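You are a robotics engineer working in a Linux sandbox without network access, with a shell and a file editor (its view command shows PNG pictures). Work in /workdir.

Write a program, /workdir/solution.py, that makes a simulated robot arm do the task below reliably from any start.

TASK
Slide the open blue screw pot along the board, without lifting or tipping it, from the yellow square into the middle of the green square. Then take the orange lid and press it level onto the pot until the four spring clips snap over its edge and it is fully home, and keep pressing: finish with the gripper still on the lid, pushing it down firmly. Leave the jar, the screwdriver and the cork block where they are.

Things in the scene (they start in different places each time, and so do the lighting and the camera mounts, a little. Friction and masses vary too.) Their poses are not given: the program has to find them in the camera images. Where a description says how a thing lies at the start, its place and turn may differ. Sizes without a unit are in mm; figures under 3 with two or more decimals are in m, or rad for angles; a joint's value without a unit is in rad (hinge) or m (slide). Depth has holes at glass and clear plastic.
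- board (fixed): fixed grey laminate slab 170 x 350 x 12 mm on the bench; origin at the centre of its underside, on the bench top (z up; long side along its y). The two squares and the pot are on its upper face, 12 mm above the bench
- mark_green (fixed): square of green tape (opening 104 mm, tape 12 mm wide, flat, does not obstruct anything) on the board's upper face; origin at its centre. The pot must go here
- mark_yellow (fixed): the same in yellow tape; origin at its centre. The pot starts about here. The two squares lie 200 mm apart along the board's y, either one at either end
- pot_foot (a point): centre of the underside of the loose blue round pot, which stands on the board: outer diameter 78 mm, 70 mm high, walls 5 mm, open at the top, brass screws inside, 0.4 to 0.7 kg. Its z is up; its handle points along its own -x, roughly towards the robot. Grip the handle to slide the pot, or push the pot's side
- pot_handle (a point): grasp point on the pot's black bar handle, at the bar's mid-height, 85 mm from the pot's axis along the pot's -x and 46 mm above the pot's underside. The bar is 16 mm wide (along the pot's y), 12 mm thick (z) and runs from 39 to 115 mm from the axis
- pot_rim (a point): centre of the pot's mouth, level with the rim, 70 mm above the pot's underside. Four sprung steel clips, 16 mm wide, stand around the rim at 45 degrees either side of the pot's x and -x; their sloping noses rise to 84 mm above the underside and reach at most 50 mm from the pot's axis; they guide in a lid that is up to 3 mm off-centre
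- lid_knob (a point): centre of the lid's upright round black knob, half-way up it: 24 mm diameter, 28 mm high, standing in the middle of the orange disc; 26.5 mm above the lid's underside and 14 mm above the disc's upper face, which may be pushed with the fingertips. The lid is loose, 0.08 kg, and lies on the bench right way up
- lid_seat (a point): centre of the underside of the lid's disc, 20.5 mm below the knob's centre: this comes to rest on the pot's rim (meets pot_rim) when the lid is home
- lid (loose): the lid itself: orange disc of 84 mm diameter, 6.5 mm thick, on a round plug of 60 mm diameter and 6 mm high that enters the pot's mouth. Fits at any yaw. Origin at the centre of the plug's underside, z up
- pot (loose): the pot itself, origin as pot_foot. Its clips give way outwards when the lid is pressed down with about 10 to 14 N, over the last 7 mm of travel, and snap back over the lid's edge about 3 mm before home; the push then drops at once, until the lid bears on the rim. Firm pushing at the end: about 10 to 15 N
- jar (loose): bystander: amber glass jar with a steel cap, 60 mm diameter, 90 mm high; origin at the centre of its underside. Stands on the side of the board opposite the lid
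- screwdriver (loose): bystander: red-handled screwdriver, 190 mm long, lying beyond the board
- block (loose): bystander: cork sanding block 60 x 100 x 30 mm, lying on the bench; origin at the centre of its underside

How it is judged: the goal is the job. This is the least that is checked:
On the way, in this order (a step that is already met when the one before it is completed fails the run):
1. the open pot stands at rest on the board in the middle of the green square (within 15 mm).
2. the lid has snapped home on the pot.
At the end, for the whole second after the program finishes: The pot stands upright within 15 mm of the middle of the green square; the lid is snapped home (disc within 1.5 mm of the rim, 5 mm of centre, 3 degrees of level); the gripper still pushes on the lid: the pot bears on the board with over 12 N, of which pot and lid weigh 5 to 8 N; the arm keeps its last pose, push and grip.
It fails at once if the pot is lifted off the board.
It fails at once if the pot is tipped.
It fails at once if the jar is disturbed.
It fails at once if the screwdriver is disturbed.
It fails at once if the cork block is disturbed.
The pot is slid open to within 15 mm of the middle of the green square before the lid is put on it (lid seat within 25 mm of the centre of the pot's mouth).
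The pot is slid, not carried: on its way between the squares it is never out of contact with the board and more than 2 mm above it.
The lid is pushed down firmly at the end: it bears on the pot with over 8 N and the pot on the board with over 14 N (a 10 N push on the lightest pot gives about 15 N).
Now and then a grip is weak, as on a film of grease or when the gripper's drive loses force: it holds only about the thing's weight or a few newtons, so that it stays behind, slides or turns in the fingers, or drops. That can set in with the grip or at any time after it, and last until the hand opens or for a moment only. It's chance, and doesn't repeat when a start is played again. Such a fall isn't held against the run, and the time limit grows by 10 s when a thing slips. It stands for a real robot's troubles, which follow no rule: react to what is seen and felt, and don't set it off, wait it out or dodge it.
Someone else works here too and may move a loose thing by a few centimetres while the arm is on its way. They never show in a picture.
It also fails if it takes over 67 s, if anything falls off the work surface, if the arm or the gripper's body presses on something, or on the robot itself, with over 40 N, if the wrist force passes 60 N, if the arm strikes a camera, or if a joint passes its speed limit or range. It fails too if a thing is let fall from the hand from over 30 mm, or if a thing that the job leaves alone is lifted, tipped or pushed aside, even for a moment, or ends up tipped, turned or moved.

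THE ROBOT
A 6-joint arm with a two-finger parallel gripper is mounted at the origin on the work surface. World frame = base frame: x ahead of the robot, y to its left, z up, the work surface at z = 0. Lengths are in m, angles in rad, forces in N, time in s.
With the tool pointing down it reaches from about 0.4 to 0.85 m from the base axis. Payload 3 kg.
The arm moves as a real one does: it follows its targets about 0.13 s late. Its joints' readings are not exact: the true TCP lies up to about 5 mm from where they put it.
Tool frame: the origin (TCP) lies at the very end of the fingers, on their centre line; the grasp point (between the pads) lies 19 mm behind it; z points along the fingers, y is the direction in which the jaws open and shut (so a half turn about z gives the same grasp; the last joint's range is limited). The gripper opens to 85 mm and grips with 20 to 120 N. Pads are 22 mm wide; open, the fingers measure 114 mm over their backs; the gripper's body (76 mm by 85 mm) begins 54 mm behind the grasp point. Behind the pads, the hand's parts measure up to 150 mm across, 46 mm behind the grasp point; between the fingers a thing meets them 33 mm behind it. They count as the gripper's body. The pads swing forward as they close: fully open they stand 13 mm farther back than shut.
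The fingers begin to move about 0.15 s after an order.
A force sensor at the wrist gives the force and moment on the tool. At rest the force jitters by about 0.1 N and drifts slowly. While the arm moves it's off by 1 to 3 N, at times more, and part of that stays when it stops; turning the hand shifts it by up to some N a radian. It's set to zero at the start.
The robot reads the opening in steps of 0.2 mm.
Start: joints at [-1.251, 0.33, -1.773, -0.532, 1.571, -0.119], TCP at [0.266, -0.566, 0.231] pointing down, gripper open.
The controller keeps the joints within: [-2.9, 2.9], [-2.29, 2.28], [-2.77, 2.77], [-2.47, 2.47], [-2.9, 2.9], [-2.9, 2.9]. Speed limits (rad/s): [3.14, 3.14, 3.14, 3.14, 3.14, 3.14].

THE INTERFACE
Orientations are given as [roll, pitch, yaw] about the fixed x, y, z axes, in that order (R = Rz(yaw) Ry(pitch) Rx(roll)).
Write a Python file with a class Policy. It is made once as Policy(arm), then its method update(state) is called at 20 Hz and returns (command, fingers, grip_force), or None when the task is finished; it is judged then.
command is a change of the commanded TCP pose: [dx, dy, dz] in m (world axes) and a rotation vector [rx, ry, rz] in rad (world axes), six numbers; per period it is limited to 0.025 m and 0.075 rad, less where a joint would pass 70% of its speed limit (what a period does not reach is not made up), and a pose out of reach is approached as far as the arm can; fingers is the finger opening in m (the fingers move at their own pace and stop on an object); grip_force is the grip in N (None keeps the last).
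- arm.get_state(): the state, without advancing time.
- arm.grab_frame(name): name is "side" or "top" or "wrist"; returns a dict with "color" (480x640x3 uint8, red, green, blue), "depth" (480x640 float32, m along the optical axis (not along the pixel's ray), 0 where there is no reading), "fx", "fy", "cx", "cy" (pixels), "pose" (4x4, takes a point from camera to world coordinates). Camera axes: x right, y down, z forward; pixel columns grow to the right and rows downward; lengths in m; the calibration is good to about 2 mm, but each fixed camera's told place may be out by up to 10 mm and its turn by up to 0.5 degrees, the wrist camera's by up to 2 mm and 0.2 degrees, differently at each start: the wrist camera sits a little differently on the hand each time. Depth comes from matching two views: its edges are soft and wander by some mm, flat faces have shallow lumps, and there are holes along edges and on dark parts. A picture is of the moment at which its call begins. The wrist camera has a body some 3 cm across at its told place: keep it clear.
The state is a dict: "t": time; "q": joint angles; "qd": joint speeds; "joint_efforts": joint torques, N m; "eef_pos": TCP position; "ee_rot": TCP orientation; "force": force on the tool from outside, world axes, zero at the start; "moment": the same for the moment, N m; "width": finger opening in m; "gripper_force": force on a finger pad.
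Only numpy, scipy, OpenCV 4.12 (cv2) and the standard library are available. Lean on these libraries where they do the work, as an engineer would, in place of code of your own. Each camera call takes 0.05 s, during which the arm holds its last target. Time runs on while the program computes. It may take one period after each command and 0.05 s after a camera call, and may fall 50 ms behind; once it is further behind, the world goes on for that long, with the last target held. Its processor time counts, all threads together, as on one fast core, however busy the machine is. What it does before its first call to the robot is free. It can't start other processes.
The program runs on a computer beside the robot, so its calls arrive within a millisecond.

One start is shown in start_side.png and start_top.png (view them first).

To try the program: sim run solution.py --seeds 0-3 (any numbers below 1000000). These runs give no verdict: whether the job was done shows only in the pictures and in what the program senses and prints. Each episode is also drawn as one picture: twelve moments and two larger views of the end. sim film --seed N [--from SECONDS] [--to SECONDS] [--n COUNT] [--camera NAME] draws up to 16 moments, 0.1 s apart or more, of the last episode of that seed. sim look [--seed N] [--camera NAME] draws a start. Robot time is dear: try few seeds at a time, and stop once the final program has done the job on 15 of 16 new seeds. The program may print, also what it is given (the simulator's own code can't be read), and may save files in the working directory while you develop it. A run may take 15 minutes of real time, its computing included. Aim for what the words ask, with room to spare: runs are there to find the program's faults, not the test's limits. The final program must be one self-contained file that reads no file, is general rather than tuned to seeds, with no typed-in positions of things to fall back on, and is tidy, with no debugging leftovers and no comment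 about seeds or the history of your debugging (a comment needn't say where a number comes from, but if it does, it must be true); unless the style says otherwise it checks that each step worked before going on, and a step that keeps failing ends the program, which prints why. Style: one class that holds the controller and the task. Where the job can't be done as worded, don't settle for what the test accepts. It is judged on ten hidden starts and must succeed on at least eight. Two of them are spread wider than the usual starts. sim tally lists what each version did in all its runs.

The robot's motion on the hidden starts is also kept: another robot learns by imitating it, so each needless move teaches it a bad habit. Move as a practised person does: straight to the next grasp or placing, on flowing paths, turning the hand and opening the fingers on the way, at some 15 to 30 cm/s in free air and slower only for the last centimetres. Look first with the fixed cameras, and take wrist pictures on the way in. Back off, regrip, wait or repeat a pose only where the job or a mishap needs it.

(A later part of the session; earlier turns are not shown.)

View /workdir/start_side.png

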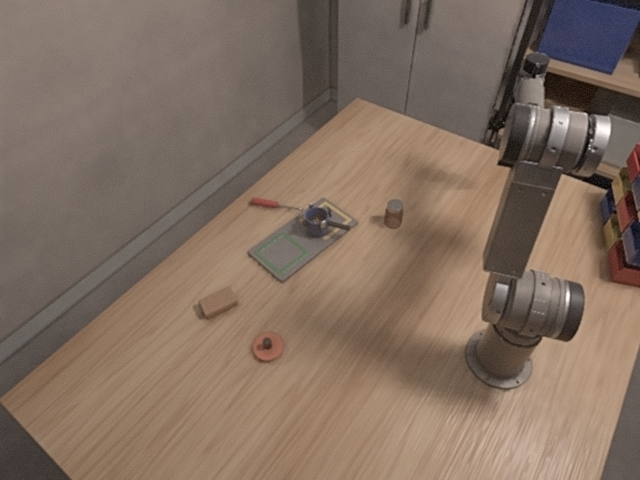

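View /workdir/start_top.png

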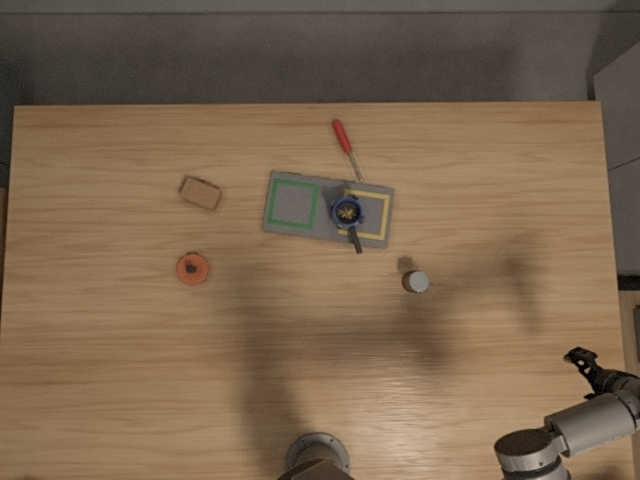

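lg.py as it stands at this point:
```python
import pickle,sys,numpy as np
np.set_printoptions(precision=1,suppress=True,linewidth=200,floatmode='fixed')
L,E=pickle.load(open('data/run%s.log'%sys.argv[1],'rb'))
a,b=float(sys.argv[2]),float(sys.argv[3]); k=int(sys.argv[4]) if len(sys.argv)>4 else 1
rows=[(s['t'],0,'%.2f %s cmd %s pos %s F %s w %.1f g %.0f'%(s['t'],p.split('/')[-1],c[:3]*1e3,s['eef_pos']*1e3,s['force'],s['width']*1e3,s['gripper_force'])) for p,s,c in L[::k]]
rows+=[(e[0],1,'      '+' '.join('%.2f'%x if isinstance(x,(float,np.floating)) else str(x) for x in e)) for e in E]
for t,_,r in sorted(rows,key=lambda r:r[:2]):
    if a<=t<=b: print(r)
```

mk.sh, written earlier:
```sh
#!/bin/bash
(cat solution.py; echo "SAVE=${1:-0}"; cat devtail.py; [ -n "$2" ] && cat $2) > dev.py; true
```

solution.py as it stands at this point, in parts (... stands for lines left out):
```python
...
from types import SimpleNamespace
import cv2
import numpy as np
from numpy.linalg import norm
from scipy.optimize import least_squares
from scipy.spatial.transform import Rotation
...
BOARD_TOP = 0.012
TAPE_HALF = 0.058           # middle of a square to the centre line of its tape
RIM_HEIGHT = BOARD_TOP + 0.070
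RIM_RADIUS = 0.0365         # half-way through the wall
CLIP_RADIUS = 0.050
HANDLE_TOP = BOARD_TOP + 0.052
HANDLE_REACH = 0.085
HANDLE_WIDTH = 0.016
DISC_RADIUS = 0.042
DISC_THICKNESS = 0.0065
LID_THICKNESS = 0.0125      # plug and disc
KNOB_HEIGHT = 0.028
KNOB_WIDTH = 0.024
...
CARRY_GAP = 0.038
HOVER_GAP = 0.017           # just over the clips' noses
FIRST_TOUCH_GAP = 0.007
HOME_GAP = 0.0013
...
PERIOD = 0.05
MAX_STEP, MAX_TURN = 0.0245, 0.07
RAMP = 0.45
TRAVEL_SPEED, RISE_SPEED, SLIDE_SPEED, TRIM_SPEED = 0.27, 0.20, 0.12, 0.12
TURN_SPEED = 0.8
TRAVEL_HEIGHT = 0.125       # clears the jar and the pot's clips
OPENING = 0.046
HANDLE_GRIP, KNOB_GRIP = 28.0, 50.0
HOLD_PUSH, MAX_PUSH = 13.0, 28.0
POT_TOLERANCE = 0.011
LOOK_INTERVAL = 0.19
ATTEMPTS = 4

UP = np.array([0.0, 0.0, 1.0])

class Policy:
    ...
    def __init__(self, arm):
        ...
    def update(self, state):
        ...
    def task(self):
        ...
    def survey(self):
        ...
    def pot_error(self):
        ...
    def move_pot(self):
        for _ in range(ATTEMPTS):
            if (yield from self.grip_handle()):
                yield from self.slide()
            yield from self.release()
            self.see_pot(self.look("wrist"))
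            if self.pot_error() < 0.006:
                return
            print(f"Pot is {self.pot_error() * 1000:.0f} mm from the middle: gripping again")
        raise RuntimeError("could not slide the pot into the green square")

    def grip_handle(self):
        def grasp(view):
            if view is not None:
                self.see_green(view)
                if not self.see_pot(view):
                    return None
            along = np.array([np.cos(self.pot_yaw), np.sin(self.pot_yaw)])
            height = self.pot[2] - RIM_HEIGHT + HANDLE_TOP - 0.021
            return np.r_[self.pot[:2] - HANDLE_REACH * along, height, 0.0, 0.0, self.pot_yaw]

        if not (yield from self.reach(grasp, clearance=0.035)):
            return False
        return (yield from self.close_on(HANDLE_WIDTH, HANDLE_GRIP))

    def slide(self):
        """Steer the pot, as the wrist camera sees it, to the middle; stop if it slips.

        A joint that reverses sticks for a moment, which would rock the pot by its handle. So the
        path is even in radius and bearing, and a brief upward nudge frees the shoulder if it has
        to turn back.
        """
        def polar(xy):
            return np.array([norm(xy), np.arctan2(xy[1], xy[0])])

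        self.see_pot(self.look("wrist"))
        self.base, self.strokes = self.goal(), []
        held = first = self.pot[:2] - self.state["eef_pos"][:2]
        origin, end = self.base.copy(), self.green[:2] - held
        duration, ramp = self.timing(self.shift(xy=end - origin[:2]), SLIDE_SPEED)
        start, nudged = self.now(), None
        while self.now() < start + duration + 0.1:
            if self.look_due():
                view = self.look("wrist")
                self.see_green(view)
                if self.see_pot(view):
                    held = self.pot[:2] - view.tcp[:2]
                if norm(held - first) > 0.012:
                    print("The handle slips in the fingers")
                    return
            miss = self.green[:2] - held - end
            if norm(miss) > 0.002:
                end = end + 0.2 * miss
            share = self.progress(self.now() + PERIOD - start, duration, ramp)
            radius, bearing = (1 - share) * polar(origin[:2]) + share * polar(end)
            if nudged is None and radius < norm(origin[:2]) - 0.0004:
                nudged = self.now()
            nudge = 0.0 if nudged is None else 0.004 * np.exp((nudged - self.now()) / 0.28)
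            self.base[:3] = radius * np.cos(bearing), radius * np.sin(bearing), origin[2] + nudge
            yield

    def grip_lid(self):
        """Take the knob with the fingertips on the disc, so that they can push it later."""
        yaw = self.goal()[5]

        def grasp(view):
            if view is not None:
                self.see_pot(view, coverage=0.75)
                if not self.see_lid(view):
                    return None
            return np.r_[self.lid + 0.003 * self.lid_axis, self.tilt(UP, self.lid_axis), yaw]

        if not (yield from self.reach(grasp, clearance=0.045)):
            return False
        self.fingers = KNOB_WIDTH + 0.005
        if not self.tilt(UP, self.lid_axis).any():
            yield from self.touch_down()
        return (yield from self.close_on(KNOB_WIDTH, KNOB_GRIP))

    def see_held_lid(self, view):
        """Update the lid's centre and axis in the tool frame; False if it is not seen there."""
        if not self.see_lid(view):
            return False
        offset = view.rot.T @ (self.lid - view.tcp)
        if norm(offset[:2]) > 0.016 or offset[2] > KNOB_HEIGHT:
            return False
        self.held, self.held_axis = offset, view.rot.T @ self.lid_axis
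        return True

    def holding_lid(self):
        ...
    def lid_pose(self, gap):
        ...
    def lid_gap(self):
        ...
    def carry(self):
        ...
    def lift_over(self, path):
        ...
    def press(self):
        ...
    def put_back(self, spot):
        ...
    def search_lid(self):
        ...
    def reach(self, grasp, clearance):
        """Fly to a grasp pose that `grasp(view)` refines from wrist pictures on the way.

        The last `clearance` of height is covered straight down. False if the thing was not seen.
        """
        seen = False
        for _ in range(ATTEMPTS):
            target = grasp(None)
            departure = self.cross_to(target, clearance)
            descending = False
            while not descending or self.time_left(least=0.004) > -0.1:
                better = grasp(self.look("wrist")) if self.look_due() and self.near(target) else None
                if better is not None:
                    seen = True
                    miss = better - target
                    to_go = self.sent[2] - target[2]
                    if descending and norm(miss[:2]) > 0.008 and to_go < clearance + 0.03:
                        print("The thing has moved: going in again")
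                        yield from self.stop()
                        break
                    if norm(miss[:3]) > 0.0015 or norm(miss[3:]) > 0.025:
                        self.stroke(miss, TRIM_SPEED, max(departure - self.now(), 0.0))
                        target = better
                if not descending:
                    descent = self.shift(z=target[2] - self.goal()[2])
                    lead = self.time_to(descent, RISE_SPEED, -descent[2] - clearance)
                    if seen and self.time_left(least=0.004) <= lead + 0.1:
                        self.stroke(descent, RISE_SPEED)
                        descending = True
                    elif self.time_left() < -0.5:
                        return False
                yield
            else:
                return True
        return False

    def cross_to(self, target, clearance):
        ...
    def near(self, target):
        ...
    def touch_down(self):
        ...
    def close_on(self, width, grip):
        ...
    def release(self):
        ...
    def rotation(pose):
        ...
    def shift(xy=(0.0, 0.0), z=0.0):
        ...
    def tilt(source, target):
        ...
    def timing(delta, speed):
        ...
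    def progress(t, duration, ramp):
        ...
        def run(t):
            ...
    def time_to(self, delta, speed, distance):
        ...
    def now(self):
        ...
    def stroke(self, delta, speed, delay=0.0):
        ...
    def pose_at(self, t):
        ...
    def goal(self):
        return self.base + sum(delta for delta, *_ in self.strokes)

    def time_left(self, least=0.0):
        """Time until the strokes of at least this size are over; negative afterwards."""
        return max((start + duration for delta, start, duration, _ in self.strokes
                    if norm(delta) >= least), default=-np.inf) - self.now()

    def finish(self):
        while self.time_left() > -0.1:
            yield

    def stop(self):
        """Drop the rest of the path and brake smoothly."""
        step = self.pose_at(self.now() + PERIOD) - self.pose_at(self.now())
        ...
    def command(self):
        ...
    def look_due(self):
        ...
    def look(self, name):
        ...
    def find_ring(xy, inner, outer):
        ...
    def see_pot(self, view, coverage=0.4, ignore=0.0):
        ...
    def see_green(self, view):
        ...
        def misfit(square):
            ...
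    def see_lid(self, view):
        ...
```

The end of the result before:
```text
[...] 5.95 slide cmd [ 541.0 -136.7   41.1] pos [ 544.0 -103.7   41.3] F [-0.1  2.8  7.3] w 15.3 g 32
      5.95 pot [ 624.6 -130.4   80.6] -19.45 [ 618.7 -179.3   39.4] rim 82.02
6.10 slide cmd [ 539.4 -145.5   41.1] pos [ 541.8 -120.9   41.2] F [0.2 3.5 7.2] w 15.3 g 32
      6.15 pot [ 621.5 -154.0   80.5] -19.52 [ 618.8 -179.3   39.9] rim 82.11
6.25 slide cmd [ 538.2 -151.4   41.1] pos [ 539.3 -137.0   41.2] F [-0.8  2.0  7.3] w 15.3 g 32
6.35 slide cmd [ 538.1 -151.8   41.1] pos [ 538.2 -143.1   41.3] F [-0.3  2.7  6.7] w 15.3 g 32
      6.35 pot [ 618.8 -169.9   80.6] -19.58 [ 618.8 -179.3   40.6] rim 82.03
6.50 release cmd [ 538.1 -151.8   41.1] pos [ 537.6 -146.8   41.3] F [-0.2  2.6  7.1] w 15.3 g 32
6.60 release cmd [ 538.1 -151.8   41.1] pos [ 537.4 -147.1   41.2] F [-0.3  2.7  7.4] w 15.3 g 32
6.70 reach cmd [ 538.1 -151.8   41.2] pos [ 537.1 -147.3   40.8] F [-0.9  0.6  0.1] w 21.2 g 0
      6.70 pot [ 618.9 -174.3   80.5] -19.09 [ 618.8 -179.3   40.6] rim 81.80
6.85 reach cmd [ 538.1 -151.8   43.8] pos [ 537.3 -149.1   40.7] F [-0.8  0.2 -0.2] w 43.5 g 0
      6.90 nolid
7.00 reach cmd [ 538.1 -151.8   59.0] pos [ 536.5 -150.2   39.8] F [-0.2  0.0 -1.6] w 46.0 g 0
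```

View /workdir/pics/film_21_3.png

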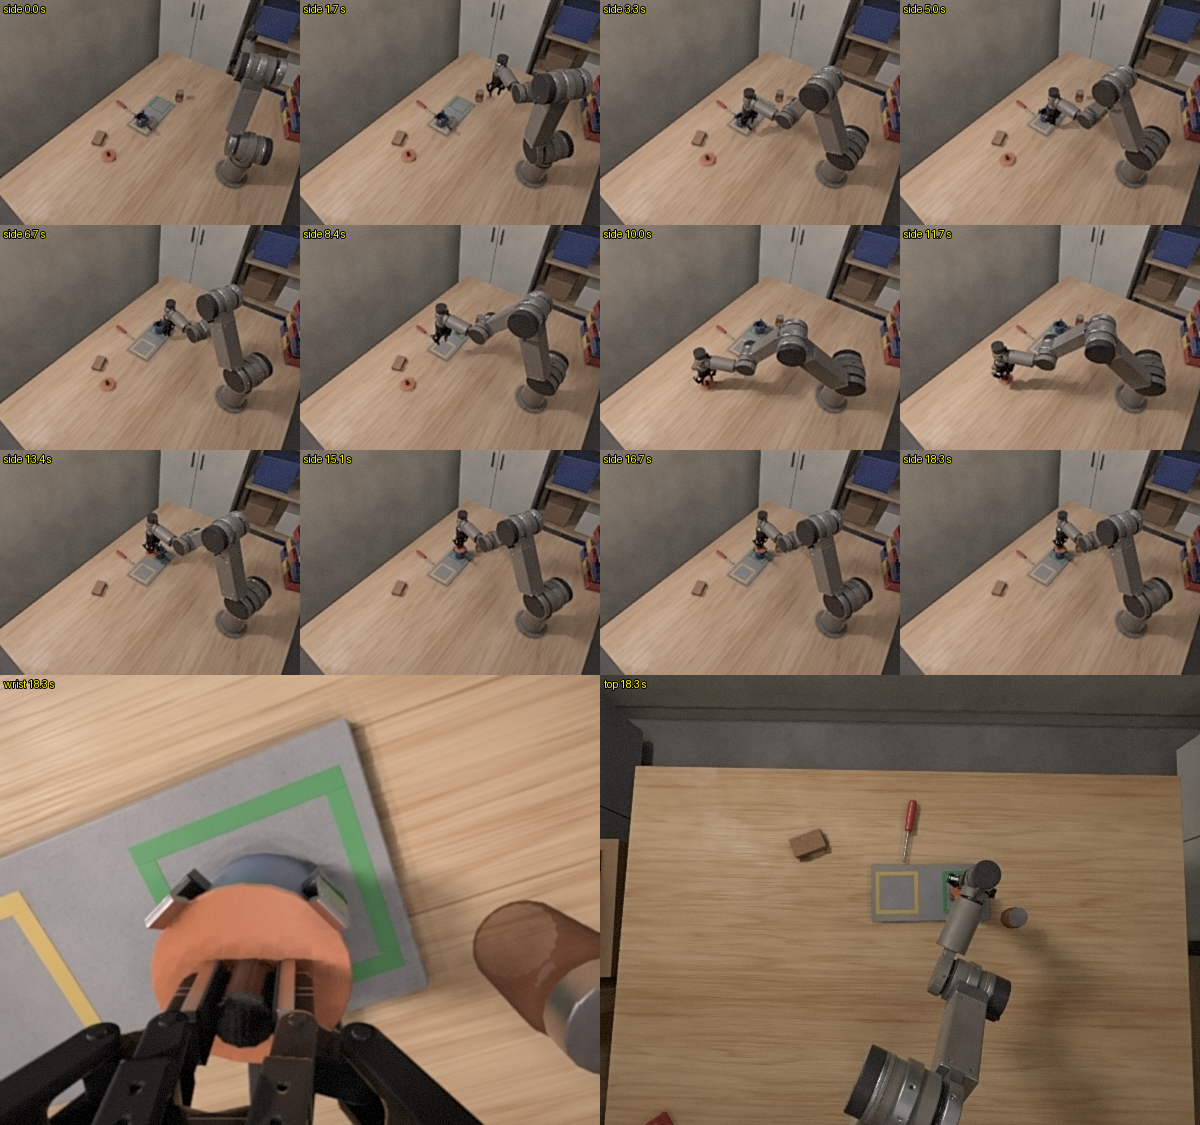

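```bash
cd /workdir; python3 - <<'E'
s=open('solution.py').read()
def rep(a,b):
    global s
    assert s.count(a)==1,a
    s=s.replace(a,b)
a=s.index("    def slide(self):"); b=s.index("    def grip_lid(self):")
s=s[:a]+'''    def slide(self, unloaded):
        """Steer the pot, as the wrist camera sees it, to the middle; stop if it slips.

        A joint that reverses sticks for a moment, which would rock the pot by its handle. So the
        path is even in radius and bearing, a brief upward nudge frees the shoulder if it has to
        turn back, and the hand yields to any vertical force beyond `unloaded`.
        """
        def polar(xy):
            return np.array([norm(xy), np.arctan2(xy[1], xy[0])])

        self.see_pot(self.look("wrist"))
        self.base, self.strokes = self.goal(), []
        held = first = self.pot[:2] - self.state["eef_pos"][:2]
        origin, height = self.base[:2].copy(), self.base[2]
        end = self.green[:2] - held
        duration, ramp = self.timing(self.shift(xy=end - origin), SLIDE_SPEED)
        start, nudged, lift = self.now(), None, 0.0
        while self.now() < start + duration + 1.5:
            if self.look_due():
                view = self.look("wrist")
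                self.see_green(view)
                if self.see_pot(view):
                    held = self.pot[:2] - view.tcp[:2]
                if norm(held - first) > 0.012:
                    print("The handle slips in the fingers")
                    return
            dt = self.now() + PERIOD - self.state["t"]
            aim = self.green[:2] - held
            if self.now() > start + duration + 0.1:
                short = aim - self.state["eef_pos"][:2]
                if norm(short) < 0.003:
                    return
                end = end + 2.5 * dt * short
            elif norm(aim - end) > 0.002:
                end = end + 4.0 * dt * (aim - end)
            share = self.progress(self.now() + PERIOD - start, duration, ramp)
            radius, bearing = (1 - share) * polar(origin) + share * polar(end)

            if nudged is None and radius < norm(origin) - 0.0004:
                nudged = self.now()
            nudge = 0.0 if nudged is None else 0.004 * np.exp((nudged - self.now()) / 0.28)
            lean = self.state["force"][2] - unloaded - 2.0
            lift = np.clip(lift + 0.0004 * dt * lean, -0.002, 0.003)
            self.base[:3] = radius * np.cos(bearing), radius * np.sin(bearing), height + lift + nudge
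            yield

'''+s[b:]
rep('''            if (yield from self.grip_handle()):
                yield from self.slide()
''','''            if (yield from self.reach(self.handle_grasp, clearance=0.035)):
                yield from self.finish()
                unloaded = self.state["force"][2]
                if (yield from self.close_on(HANDLE_WIDTH, HANDLE_GRIP)):
                    yield from self.slide(unloaded)
''')
a=s.index("    def grip_handle(self):"); b=s.index("    def slide(self")
s=s[:a]+'''    def handle_grasp(self, view):
        if view is not None:
            self.see_green(view)
            if not self.see_pot(view):
                return None
        along = np.array([np.cos(self.pot_yaw), np.sin(self.pot_yaw)])
        height = self.pot[2] - RIM_HEIGHT + HANDLE_TOP - 0.021
        return np.r_[self.pot[:2] - HANDLE_REACH * along, height, 0.0, 0.0, self.pot_yaw]

'''+s[b:]
rep("self.pot_error() < 0.006","self.pot_error() < 0.007")
rep("self.lid + 0.003 * self.lid_axis","self.lid + 0.0035 * self.lid_axis")
rep('''        self.fingers = KNOB_WIDTH + 0.005
''','''        self.fingers = KNOB_WIDTH + 0.001     # the pads do their forward swing before they touch
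        yield from self.finish(settle=0.2)
''')
rep("self.time_left(least=0.004) > -0.1:","self.time_left(least=0.004) > 0.1:")
rep('''    def finish(self):
        while self.time_left() > -0.1:''','''    def finish(self, settle=0.1):
        while self.time_left() > -settle:''')
rep("HOLD_PUSH, MAX_PUSH = 13.0","HOLD_PUSH, MAX_PUSH = 12.3")
rep('''        self.held, self.held_axis = offset, view.rot.T @ self.lid_axis
''','''        self.held, self.held_axis = offset, view.rot.T @ self.lid_axis
        if norm(self.lid[:2] - self.pot[:2]) < 0.05:
            self.pot[2] = view.bench @ [*self.pot[:2], 1.0] + RIM_HEIGHT
''')
open('solution.py','w').write(s)
E
sed -i 's/n\[2:\]/n[1:]/' devtail.py; ./mk.sh 0; sim run dev.py --seeds 2-9 | grep -v drawn
```

```text
seed 2: ran (16.0 s)
  peaks (forces smoothed over 0.04 s; joint_speed as a share of its limit): {'wrist_N': 14.8, 'joint_speed': 0.27}; upsets: ['lid was moved 19 mm at 7.6 s']
  printed:
    Lid is home, -0.1 mm off the rim, under a push of 14.0 N
    tag 651 reach@0.0 finish@3.6 close_on@3.8 slide@4.2 release@5.9 reach@6.1 finish@8.5 touch_down@8.8 close_on@9.2 carry@9.5 press@11.7 @13.6 cpu max 0.065
    slide dz -1.0 0.1 Fz 2.1 10.5 rim 81.8 82.3 poterr 0.9 lid-green 0.9 endF [14.  14.  14.2 14.1] lat [-4.8  1.6]
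seed 3: ran (18.35 s)
  peaks (forces smoothed over 0.04 s; joint_speed as a share of its limit): {'wrist_N': 13.29, 'joint_speed': 0.23}; upsets: ['lid was moved 25 mm at 3.3 s']
  printed:
    Lid is home, -0.1 mm off the rim, under a push of 13.4 N
    tag 361 reach@0.0 finish@3.5 close_on@3.6 slide@4.1 release@6.5 reach@6.7 finish@9.9 touch_down@10.2 close_on@10.8 carry@11.1 press@14.2 @15.9 cpu max 0.066
    slide dz -0.6 0.4 Fz -3.1 10.6 rim 81.8 82.1 poterr 1.2 lid-green 1.0 endF [12.5 12.6 12.8 12.7] lat [-4.   1.6]
seed 4: ran (16.15 s)
  peaks (forces smoothed over 0.04 s; joint_speed as a share of its limit): {'wrist_N': 13.42, 'joint_speed': 0.23}
  printed:
    Lid is home, -0.1 mm off the rim, under a push of 13.2 N
    tag 750 reach@0.0 finish@3.7 close_on@3.9 slide@4.3 release@7.0 reach@7.2 finish@9.1 touch_down@9.6 close_on@9.9 carry@10.2 press@11.9 @13.8 cpu max 0.067
    slide dz -2.7 0.0 Fz 2.0 12.3 rim 81.9 82.9 poterr 1.9 lid-green 3.4 endF [12.7 13.  13.  13.1] lat [-2. -0.]
seed 5: ran (15.65 s)
  peaks (forces smoothed over 0.04 s; joint_speed as a share of its limit): {'wrist_N': 15.17, 'joint_speed': 0.32}
  printed:
    Lid is home, -0.3 mm off the rim, under a push of 14.0 N
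    tag 937 reach@0.0 finish@3.1 close_on@3.2 slide@3.7 release@5.0 reach@5.2 finish@7.8 touch_down@8.2 close_on@8.6 carry@8.9 press@11.4 @13.2 cpu max 0.060
    slide dz -0.1 0.1 Fz -1.4 5.3 rim 81.7 81.8 poterr 1.2 lid-green 1.1 endF [13.7 13.8 14.  13.7] lat [-4.9 -0.9]
seed 6: ran (17.55 s)
  peaks (forces smoothed over 0.04 s; joint_speed as a share of its limit): {'wrist_N': 13.92, 'joint_speed': 0.18}
  printed:
    Lid is home, 0.1 mm off the rim, under a push of 13.0 N
    tag 290 reach@0.0 finish@3.2 close_on@3.4 slide@3.9 release@6.0 reach@6.2 finish@9.2 touch_down@9.5 close_on@10.1 carry@10.4 press@13.2 @15.2 cpu max 0.058
    slide dz -3.2 0.0 Fz -2.6 10.9 rim 82.0 83.3 poterr 1.3 lid-green 1.7 endF [12.4 12.1 12.3 12.6] lat [-5.6  0.4]
seed 7: ran (15.65 s)
  peaks (forces smoothed over 0.04 s; joint_speed as a share of its limit): {'wrist_N': 15.56, 'joint_speed': 0.38}
  printed:
    Lid is home, 0.1 mm off the rim, under a push of 15.2 N
    tag 883 reach@0.0 finish@3.0 close_on@3.1 slide@3.6 release@5.5 reach@5.7 finish@8.1 touch_down@8.3 close_on@8.8 carry@9.1 press@11.2 @13.2 cpu max 0.063
    slide dz -1.4 0.0 Fz 2.8 11.1 rim 81.8 82.5 poterr 0.2 lid-green 0.7 endF [14.5 14.8 14.8 14.7] lat [-6.2  2.3]
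seed 8: ran (18.05 s)
  peaks (forces smoothed over 0.04 s; joint_speed as a share of its limit): {'wrist_N': 13.11, 'joint_speed': 0.2}; upsets: ['lid was moved 16 mm at 8.9 s']
  printed:
    Lid is home, -0.2 mm off the rim, under a push of 13.3 N
    tag 241 reach@0.0 finish@3.6 close_on@3.8 slide@4.2 release@6.4 reach@6.7 finish@9.8 touch_down@10.1 close_on@10.7 carry@10.9 press@13.7 @15.7 cpu max 0.059
    slide dz -1.1 0.0 Fz -3.2 9.1 rim 81.7 82.3 poterr 1.2 lid-green 1.3 endF [12.7 12.5 12.6 12.7] lat [-1.1 -1.2]
seed 9: ran (16.55 s)
  peaks (forces smoothed over 0.04 s; joint_speed as a share of its limit): {'wrist_N': 15.09, 'joint_speed': 0.38}; upsets: ['lid was moved 22 mm at 7.4 s']
  printed:
    Lid is home, -0.1 mm off the rim, under a push of 15.1 N
    tag 393 reach@0.0 finish@2.8 close_on@3.0 slide@3.4 release@5.2 reach@5.5 finish@8.3 touch_down@8.6 close_on@9.2 carry@9.4 press@12.2 @14.2 cpu max 0.067
    slide dz -0.6 1.6 Fz -4.5 8.9 rim 81.8 82.5 poterr 0.8 lid-green 1.2 endF [14.2 14.6 14.5 14.3] lat [-4.6  1.8]
8 run
```

```bash
cd /workdir; python3 lg.py 750 3.6 7.3 2 | cut -c1-110; python3 lg.py 290 3.2 6.2 2| cut -c1-110; python3 - <<'E'
import pickle,numpy as np
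np.set_printoptions(precision=1,suppress=True,linewidth=200)
for t in ('750','290'):
    L,E=pickle.load(open('data/run%s.log'%t,'rb'))
    S=[(s,c) for p,s,c in L if p.endswith('slide')][::2]
    for k in (1,2): print('q',np.array([s['q'][k]-S[0][0]['q'][k] for s,c in S])*1e3); print('tau',np.array([s['joint_efforts'][k] for s,c in S]))
    print('r',np.array([np.hypot(*c[:2]) for s,c in S])*1e3)
E
```

```text
3.60 reach cmd [566.2  98.3  38.1] pos [568.8  96.9  56.4] F [ 2.7 -0.0 -0.5] w 46.0 g 0
      3.60 pot [651.0 102.3  77.7] 2.12 [ 638.3 -100.3 1398.0] rim 81.99
3.75 finish cmd [566.2  98.3  38.1] pos [568.5  96.9  44.8] F [ 2.4 -0.8  0.5] w 46.0 g 0
3.85 close_on cmd [566.2  98.3  38.1] pos [567.3  97.3  41.4] F [ 1.9 -0.6  0.0] w 46.0 g 0
3.95 close_on cmd [566.2  98.3  38.1] pos [566.9  97.8  40.1] F [ 1.9 -0.6 -0.1] w 46.0 g 0
4.05 close_on cmd [566.2  98.3  38.1] pos [566.6  98.0  39.4] F [ 2.1 -0.9 -0.3] w 40.1 g 0
4.15 close_on cmd [566.2  98.3  38.1] pos [566.4  98.0  39.1] F [ 2.0 -0.8 -0.1] w 25.2 g 0
4.25 close_on cmd [566.2  98.3  38.1] pos [566.4  98.1  39.0] F [ 1.7 -1.5  2.6] w 15.5 g 31
      4.30 pot [651.5 102.3  77.9] 1.75 [ 638.3 -100.3 1398.0] rim 81.92
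4.40 slide cmd [566.2  97.8  38.1] pos [566.5  98.1  39.1] F [ 1.2 -1.6  2.4] w 15.5 g 31
4.50 slide cmd [566.9  91.7  38.1] pos [566.5  98.0  39.1] F [ 1.3 -1.5  2.0] w 15.5 g 31
      4.50 pot [651.5 102.3  77.8] 1.72 [ 638.3 -100.3 1398.7] rim 81.96
4.65 slide cmd [567.8  82.6  41.4] pos [566.5  98.0  39.0] F [ 1.0 -0.1  2.2] w 15.5 g 31
      4.70 pot [651.2 101.2  77.9] 1.99 [ 638.3 -100.3 1399.2] rim 82.00
4.80 slide cmd [569.1  64.9  40.3] pos [566.9  89.7  38.7] F [2.1 1.8 7.2] w 15.5 g 32
4.90 slide cmd [569.8  46.7  40.0] pos [567.6  79.0  38.2] F [ 2.2  2.6 11.3] w 15.5 g 32
      4.90 pot [652.2  83.8  77.8] 2.13 [ 638.3 -100.3 1399.5] rim 82.29
5.05 slide cmd [570.0  34.6  40.1] pos [568.1  62.2  37.2] F [ 1.8  4.3 11.1] w 15.5 g 32
      5.10 pot [652.3  60.3  78.0] 2.34 [ 638.3 -100.3 1399.8] rim 82.73
5.20 slide cmd [569.8  16.5  40.3] pos [568.6  43.5  36.6] F [ 2.1  2.2 11.5] w 15.5 g 32
5.30 slide cmd [569.0  -1.6  40.5] pos [568.5  31.2  36.5] F [ 2.2  2.5 10.2] w 15.5 g 32
      5.30 pot [652.6  36.1  77.9] 2.30 [ 638.3 -100.3 1400.0] rim 82.94
5.45 slide cmd [568.2 -13.7  40.7] pos [568.1  13.9  36.6] F [1.8 3.0 8.1] w 15.5 g 32
      5.50 pot [652.0  11.9  77.9] 2.23 [ 638.3 -100.3 1400.2] rim 82.76
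5.60 slide cmd [566.4 -31.6  41.0] pos [567.1  -4.8  36.8] F [2.8 1.9 8.1] w 15.5 g 32
5.70 slide cmd [564.1 -49.5  41.1] pos [566.1 -17.0  36.9] F [2.8 1.3 8.1] w 15.5 g 32
      5.70 pot [650.3 -12.1  77.9] 2.20 [ 638.2 -100.1 1400.1] rim 82.75
5.85 slide cmd [562.3 -61.4  41.1] pos [564.2 -34.1  37.0] F [1.8 2.7 6.3] w 15.5 g 32
      5.90 pot [647.7 -36.0  77.8] 2.09 [ 638.0 -100.1 1399.5] rim 82.78
6.00 slide cmd [559.0 -79.1  41.1] pos [561.7 -52.6  37.0] F [2.6 0.7 6.2] w 15.5 g 32
6.10 slide cmd [555.6 -94.9  41.1] pos [559.8 -64.5  37.0] F [2.4 2.0 6.5] w 15.5 g 32
      6.10 pot [644.1 -59.6  77.8] 2.25 [ 638.0 -100.1 1399.0] rim 82.78
6.25 slide cmd [ 554.1 -101.4   41.1] pos [556.7 -80.8  37.0] F [2.3 2.5 6.3] w 15.5 g 32
      6.30 pot [639.8 -81.7  77.8] 2.20 [ 638.0 -100.0 1398.7] rim 82.78
6.40 slide cmd [ 553.3 -104.5   41.1] pos [553.8 -94.3  37.0] F [2.8 0.7 6.6] w 15.5 g 32
6.50 slide cmd [ 553.3 -104.6   41.1] pos [552.8 -98.4  37.0] F [2.5 1.4 6.1] w 15.5 g 32
      6.50 pot [637.2 -93.7  77.8] 2.14 [ 638.1 -100.0 1398.7] rim 82.78
6.65 slide cmd [ 553.6 -105.7   41.1] pos [ 552.3 -100.3   37.0] F [2.6 1.5 6.7] w 15.5 g 32
      6.70 pot [636.7 -95.8  77.8] 2.07 [ 638.1 -100.0 1398.7] rim 82.78
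6.80 slide cmd [ 554.2 -107.2   41.1] pos [ 552.2 -101.1   37.0] F [2.6 1.8 6.5] w 15.5 g 32
6.90 slide cmd [ 554.8 -108.3   41.1] pos [ 552.1 -101.9   37.0] F [2.9 1.7 6.4] w 15.5 g 32
      6.90 pot [636.4 -97.2  77.8] 2.17 [ 638.1 -100.0 1398.7] rim 82.82
7.05 release cmd [ 554.8 -108.3   41.1] pos [ 551.9 -103.0   37.0] F [2.6 1.6 6.7] w 15.5 g 32
7.15 release cmd [ 554.8 -108.3   41.1] pos [ 551.8 -103.4   36.9] F [2.7 1.2 6.7] w 15.5 g 32
      7.20 pot [638.4 -98.3  77.8] 2.41 [ 638.1 -100.0 1398.7] rim 82.08
7.30 reach cmd [ 554.8 -108.3   41.9] pos [ 551.5 -104.7   36.9] F [ 2.5 -0.8  0.2] w 36.1 g 0
3.25 finish cmd [629.3 -76.4  40.9] pos [631.5 -77.6  49.7] F [-1.8  0.5 -0.2] w 46.0 g 0
3.35 finish cmd [629.3 -76.4  40.9] pos [630.6 -77.4  45.0] F [-1.4  0.4 -0.1] w 46.0 g 0
3.45 close_on cmd [629.3 -76.4  40.9] pos [630.2 -77.3  43.2] F [-1.6  0.1  0.0] w 46.0 g 0
3.55 close_on cmd [629.3 -76.4  40.9] pos [629.9 -77.2  42.5] F [-1.4 -0.2 -0.1] w 46.0 g 0
3.65 close_on cmd [629.3 -76.4  40.9] pos [629.7 -76.9  42.0] F [-1.4  0.0 -0.3] w 32.7 g 0
3.75 close_on cmd [629.3 -76.4  40.9] pos [629.6 -76.4  41.8] F [-1.4 -0.1 -0.2] w 17.8 g 0
3.85 slide cmd [629.3 -76.4  40.9] pos [629.7 -76.4  41.9] F [-2.9 -0.4  2.1] w 15.3 g 31
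      3.85 pot [ 706.2 -113.4   80.6] -26.42 [ 690.1   61.0 1524.0] rim 82.03
4.00 slide cmd [629.4 -74.8  40.9] pos [629.7 -76.4  41.9] F [-2.7 -0.4  2.5] w 15.3 g 31
      4.05 pot [ 706.2 -113.4   80.7] -26.48 [ 690.1   60.9 1523.6] rim 81.96
4.15 slide cmd [629.7 -65.7  44.2] pos [629.8 -76.0  41.9] F [-1.5 -2.2  1.1] w 15.3 g 31
4.25 slide cmd [630.1 -49.1  43.1] pos [629.6 -71.7  41.4] F [-1.4 -3.1  7.1] w 15.3 g 32
      4.25 pot [ 705.8 -108.8   80.6] -26.69 [ 690.1   60.9 1523.1] rim 82.16
4.40 slide cmd [630.0 -37.0  42.9] pos [629.6 -60.1  40.4] F [-1.7 -4.0 10.7] w 15.3 g 32
      4.45 pot [704.9 -91.0  80.7] -26.76 [ 690.1   60.8 1522.3] rim 82.79
4.55 slide cmd [629.5 -18.9  42.8] pos [628.7 -42.1  38.6] F [-1.5 -3.2 10.4] w 15.3 g 32
4.65 slide cmd [628.5  -0.8  42.8] pos [628.6 -29.9  38.8] F [-1.7 -2.9  8.6] w 15.3 g 32
      4.65 pot [704.0 -66.9  80.8] -26.79 [ 690.0   60.8 1521.7] rim 83.09
4.80 slide cmd [627.6  11.2  43.0] pos [627.9 -12.6  38.8] F [-0.7 -4.2  8.5] w 15.3 g 32
      4.85 pot [703.0 -42.8  80.8] -26.79 [ 689.8   60.8 1521.7] rim 83.07
4.95 slide cmd [625.7  29.2  43.2] pos [626.6   6.1  38.9] F [-1.2 -2.1  7.9] w 15.3 g 32
5.05 slide cmd [623.3  47.0  43.4] pos [625.5  18.2  38.9] F [-1.4 -2.8  7.8] w 15.3 g 32
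      5.05 pot [701.0 -18.8  80.6] -26.81 [ 689.7   60.8 1521.5] rim 83.26
5.20 slide cmd [621.5  58.8  43.6] pos [623.4  35.3  39.0] F [-1.4 -4.2  6.3] w 15.3 g 32
      5.25 pot [698.0   5.1  80.7] -26.52 [ 689.8   60.8 1520.0] rim 83.09
5.35 slide cmd [618.2  76.5  43.8] pos [620.6  53.8  39.1] F [-0.5 -1.9  5.5] w 15.3 g 32
5.45 slide cmd [615.2  91.0  43.9] pos [618.5  65.6  39.2] F [-0.5 -2.4  5.7] w 15.3 g 32
      5.45 pot [694.3  28.7  80.6] -26.73 [ 689.8   60.8 1518.9] rim 83.16
5.60 slide cmd [614.0  96.1  43.9] pos [615.4  81.5  39.3] F [-1.3 -3.3  5.3] w 15.3 g 32
      5.65 pot [690.0  49.8  80.7] -26.44 [ 689.8   60.9 1518.4] rim 83.02
5.75 slide cmd [613.6  97.9  43.9] pos [612.8  93.3  39.5] F [-1.5 -1.1  3.6] w 15.3 g 31
5.85 slide cmd [613.6  97.9  43.7] pos [612.1  96.4  40.3] F [-1.6 -0.6 -2.6] w 15.3 g 31
      5.85 pot [688.4  59.6  80.7] -26.57 [ 689.8   60.8 1518.4] rim 82.71
6.00 release cmd [613.6  97.9  43.7] pos [612.3  97.6  41.8] F [-1.5  0.1 -4.6] w 15.3 g 30
6.10 release cmd [613.6  97.9  43.7] pos [612.4  97.7  42.3] F [-1.7  0.1 -5.9] w 15.3 g 30
      6.15 pot [689.0  60.9  80.6] -26.08 [ 689.8   60.8 1518.4] rim 82.08
q [  0.   -0.   -0.   -0.   -1.   -1.   -1.   -1.1  -3.1  -4.5  -6.4  -8.3  -9.3 -10.5 -11.6 -12.3 -12.9 -13.1 -13.1 -13.1]
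tau [ -9.7  -7.8  -6.9 -59.7 -63.3 -58.3 -62.4 -66.4 -64.5 -64.8 -65.5 -65.9 -65.9 -65.9 -65.9 -65.7 -65.6 -65.6 -64.1 -59.1]
q [  0.    0.    0.   -0.9  -3.2  -6.1  -8.5 -11.9 -15.6 -18.2 -21.6 -25.3 -27.8 -31.2 -34.7 -36.8 -38.8 -39.5 -39.6 -39.6]
tau [-2.6 -2.9 -4.4 -4.  -5.4 -6.7 -6.7 -6.2 -6.1 -5.8 -5.4 -5.3 -5.1 -4.9 -5.2 -5.1 -5.  -5.  -3.1  4.3]
r [574.6 574.5 574.  573.1 572.4 571.4 570.4 569.7 568.7 567.6 567.  565.9 564.9 564.2 563.4 563.1 563.1 563.4 564.2 564.7]
q [  0.    0.   -0.   -0.   -0.   -0.   -1.4  -3.1  -5.3  -6.9  -9.1 -11.5 -13.1 -15.1 -16.9 -19.1]
tau [-14.8 -13.5 -23.4 -72.5 -71.5 -73.  -70.  -70.4 -70.1 -70.4 -71.3 -71.2 -71.4 -71.8 -73.6 -77.1]
q [  0.    0.    0.   -1.4  -3.9  -8.5 -12.  -16.6 -21.5 -24.9 -29.5 -34.5 -37.8 -42.1 -45.5 -46.9]
tau [-0.4 -0.9 -3.4 -3.1 -5.3 -4.8 -3.9 -4.1 -3.8 -3.6 -3.6 -3.1 -2.9 -2.9 -1.8  0.6]
r [633.9 633.8 633.2 632.  631.1 629.8 628.5 627.7 626.4 625.1 624.2 622.9 621.9 621.5 621.4 621.4]
```

```bash
cd /workdir; python3 - <<'E'
s=open('solution.py').read()
def rep(a,b):
    global s
    assert s.count(a)==1,a
    s=s.replace(a,b)
rep('''        A joint that reverses sticks for a moment, which would rock the pot by its handle. So the
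        path is even in radius and bearing, a brief upward nudge frees the shoulder if it has to
        turn back, and the hand yields to any vertical force beyond `unloaded`.
''','''        The path is even in radius and bearing, so that no joint reverses and sticks on the way.
        The hand sinks at once if the vertical force, against `unloaded`, says it is lifting.
''')
rep("start, nudged, lift = self.now(), None, 0.0","start, sink = self.now(), 0.0")
a=s.index("            if nudged is None and"); b=s.index("            yield\n\n    def grip_lid")
s=s[:a]+'''            pull = unloaded - self.state["force"][2]
            sink = np.clip(sink + dt * (0.002 if pull > 0.0 else 0.0005) * pull, 0.0, 0.004)
            self.base[:3] = radius * np.cos(bearing), radius * np.sin(bearing), height - sink
'''+s[b:]
rep('''                yield from self.finish()
                unloaded''','''                yield from self.ready_shoulder()
                unloaded''')
rep("HANDLE_TOP - 0.021","HANDLE_TOP - 0.025")
rep('''    def slide(self, unloaded):''','''    def ready_shoulder(self):
        """End the descent with the shoulder turning the way that the slide will need.

        It sticks when it reverses, and with the handle gripped that would rock the pot.
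        """
        start = self.goal()[:2]
        if norm(start + self.green[:2] - self.pot[:2]) < norm(start) - 0.003:
            self.stroke(self.shift(z=0.009), TRIM_SPEED, self.time_left(least=0.004))
        yield from self.finish()

    def slide(self, unloaded):''')
rep("KNOB_GRIP = 28.0","KNOB_GRIP = 25.0")
open('solution.py','w').write(s)
E
./mk.sh 0; sim run dev.py --seeds 2,4,6,7,9,10 | grep -v drawn
```

```text
seed 2: ran (16.4 s)
  peaks (forces smoothed over 0.04 s; joint_speed as a share of its limit): {'wrist_N': 14.57, 'joint_speed': 0.27}; upsets: ['lid was moved 19 mm at 8.0 s']
  printed:
    Lid is home, -0.0 mm off the rim, under a push of 14.0 N
    tag 651 reach@0.0 finish@3.6 close_on@4.1 slide@4.5 release@6.3 reach@6.5 finish@8.9 touch_down@9.2 close_on@9.7 carry@9.9 press@12.1 @14.0 cpu max 0.053
    slide dz -1.4 0.0 Fz -1.0 10.2 rim 81.9 82.4 poterr 1.5 lid-green 2.0 endF [13.5 13.6 13.8 13.8] lat [-4.8  1.7]
seed 4: ran (16.3 s)
  peaks (forces smoothed over 0.04 s; joint_speed as a share of its limit): {'wrist_N': 14.39, 'joint_speed': 0.23}
  printed:
    Lid is home, -0.0 mm off the rim, under a push of 13.3 N
    tag 750 reach@0.0 finish@3.7 close_on@4.2 slide@4.7 release@7.2 reach@7.3 finish@9.2 touch_down@9.8 close_on@10.1 carry@10.4 press@12.1 @13.9 cpu max 0.052
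    slide dz -1.0 0.0 Fz -1.0 11.1 rim 82.0 82.4 poterr 2.2 lid-green 1.9 endF [12.9 12.9 13.  12.9] lat [-1.9  0.3]
seed 6: ran (18.0 s)
  peaks (forces smoothed over 0.04 s; joint_speed as a share of its limit): {'wrist_N': 13.3, 'joint_speed': 0.18}
  printed:
    Lid is home, 0.1 mm off the rim, under a push of 12.6 N
    tag 290 reach@0.0 finish@3.2 close_on@3.8 slide@4.2 release@6.3 reach@6.5 finish@9.6 touch_down@9.9 close_on@10.5 carry@10.8 press@13.6 @15.6 cpu max 0.059
    slide dz -0.8 0.0 Fz -1.4 10.5 rim 81.9 82.4 poterr 1.0 lid-green 1.2 endF [12.3 12.5 12.5 12.3] lat [-5.5  0.3]
seed 7: ran (15.25 s)
  peaks (forces smoothed over 0.04 s; joint_speed as a share of its limit): {'wrist_N': 15.09, 'joint_speed': 0.39}
  printed:
    Lid is home, 0.1 mm off the rim, under a push of 14.7 N
    tag 883 reach@0.0 finish@3.0 close_on@3.1 slide@3.6 release@5.2 reach@5.3 finish@7.7 touch_down@8.0 close_on@8.5 carry@8.8 press@10.9 @12.8 cpu max 0.053
    slide dz -0.5 0.0 Fz 1.6 6.0 rim 81.9 82.2 poterr 0.4 lid-green 0.3 endF [14.  14.3 14.5 14.3] lat [-6.5  2.3]
seed 9: ran (17.1 s)
  peaks (forces smoothed over 0.04 s; joint_speed as a share of its limit): {'wrist_N': 17.03, 'joint_speed': 0.37}; upsets: ['lid was moved 22 mm at 7.7 s']
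  printed:
    Lid is home, -0.2 mm off the rim, under a push of 15.0 N
    tag 393 reach@0.0 finish@2.8 close_on@3.3 slide@3.8 release@5.5 reach@5.8 finish@8.6 touch_down@9.1 close_on@9.7 carry@10.0 press@12.7 @14.7 cpu max 0.068
    slide dz -1.5 0.0 Fz -1.3 11.6 rim 81.8 82.5 poterr 0.4 lid-green 0.8 endF [14.5 14.8 14.7 15. ] lat [-5.   1.7]
seed 10: ran (17.5 s)
  peaks (forces smoothed over 0.04 s; joint_speed as a share of its limit): {'wrist_N': 14.19, 'joint_speed': 0.21}
  printed:
    Lid is home, -0.1 mm off the rim, under a push of 13.5 N
    tag 196 reach@0.0 finish@3.8 close_on@4.3 slide@4.8 release@6.8 reach@7.0 finish@9.8 touch_down@10.1 close_on@10.4 carry@10.8 press@13.2 @15.1 cpu max 0.056
    slide dz -0.3 0.0 Fz -1.1 5.4 rim 81.8 81.9 poterr 0.3 lid-green 0.5 endF [12.8 12.8 12.8 12.9] lat [-3.6 -0.2]
6 run
```

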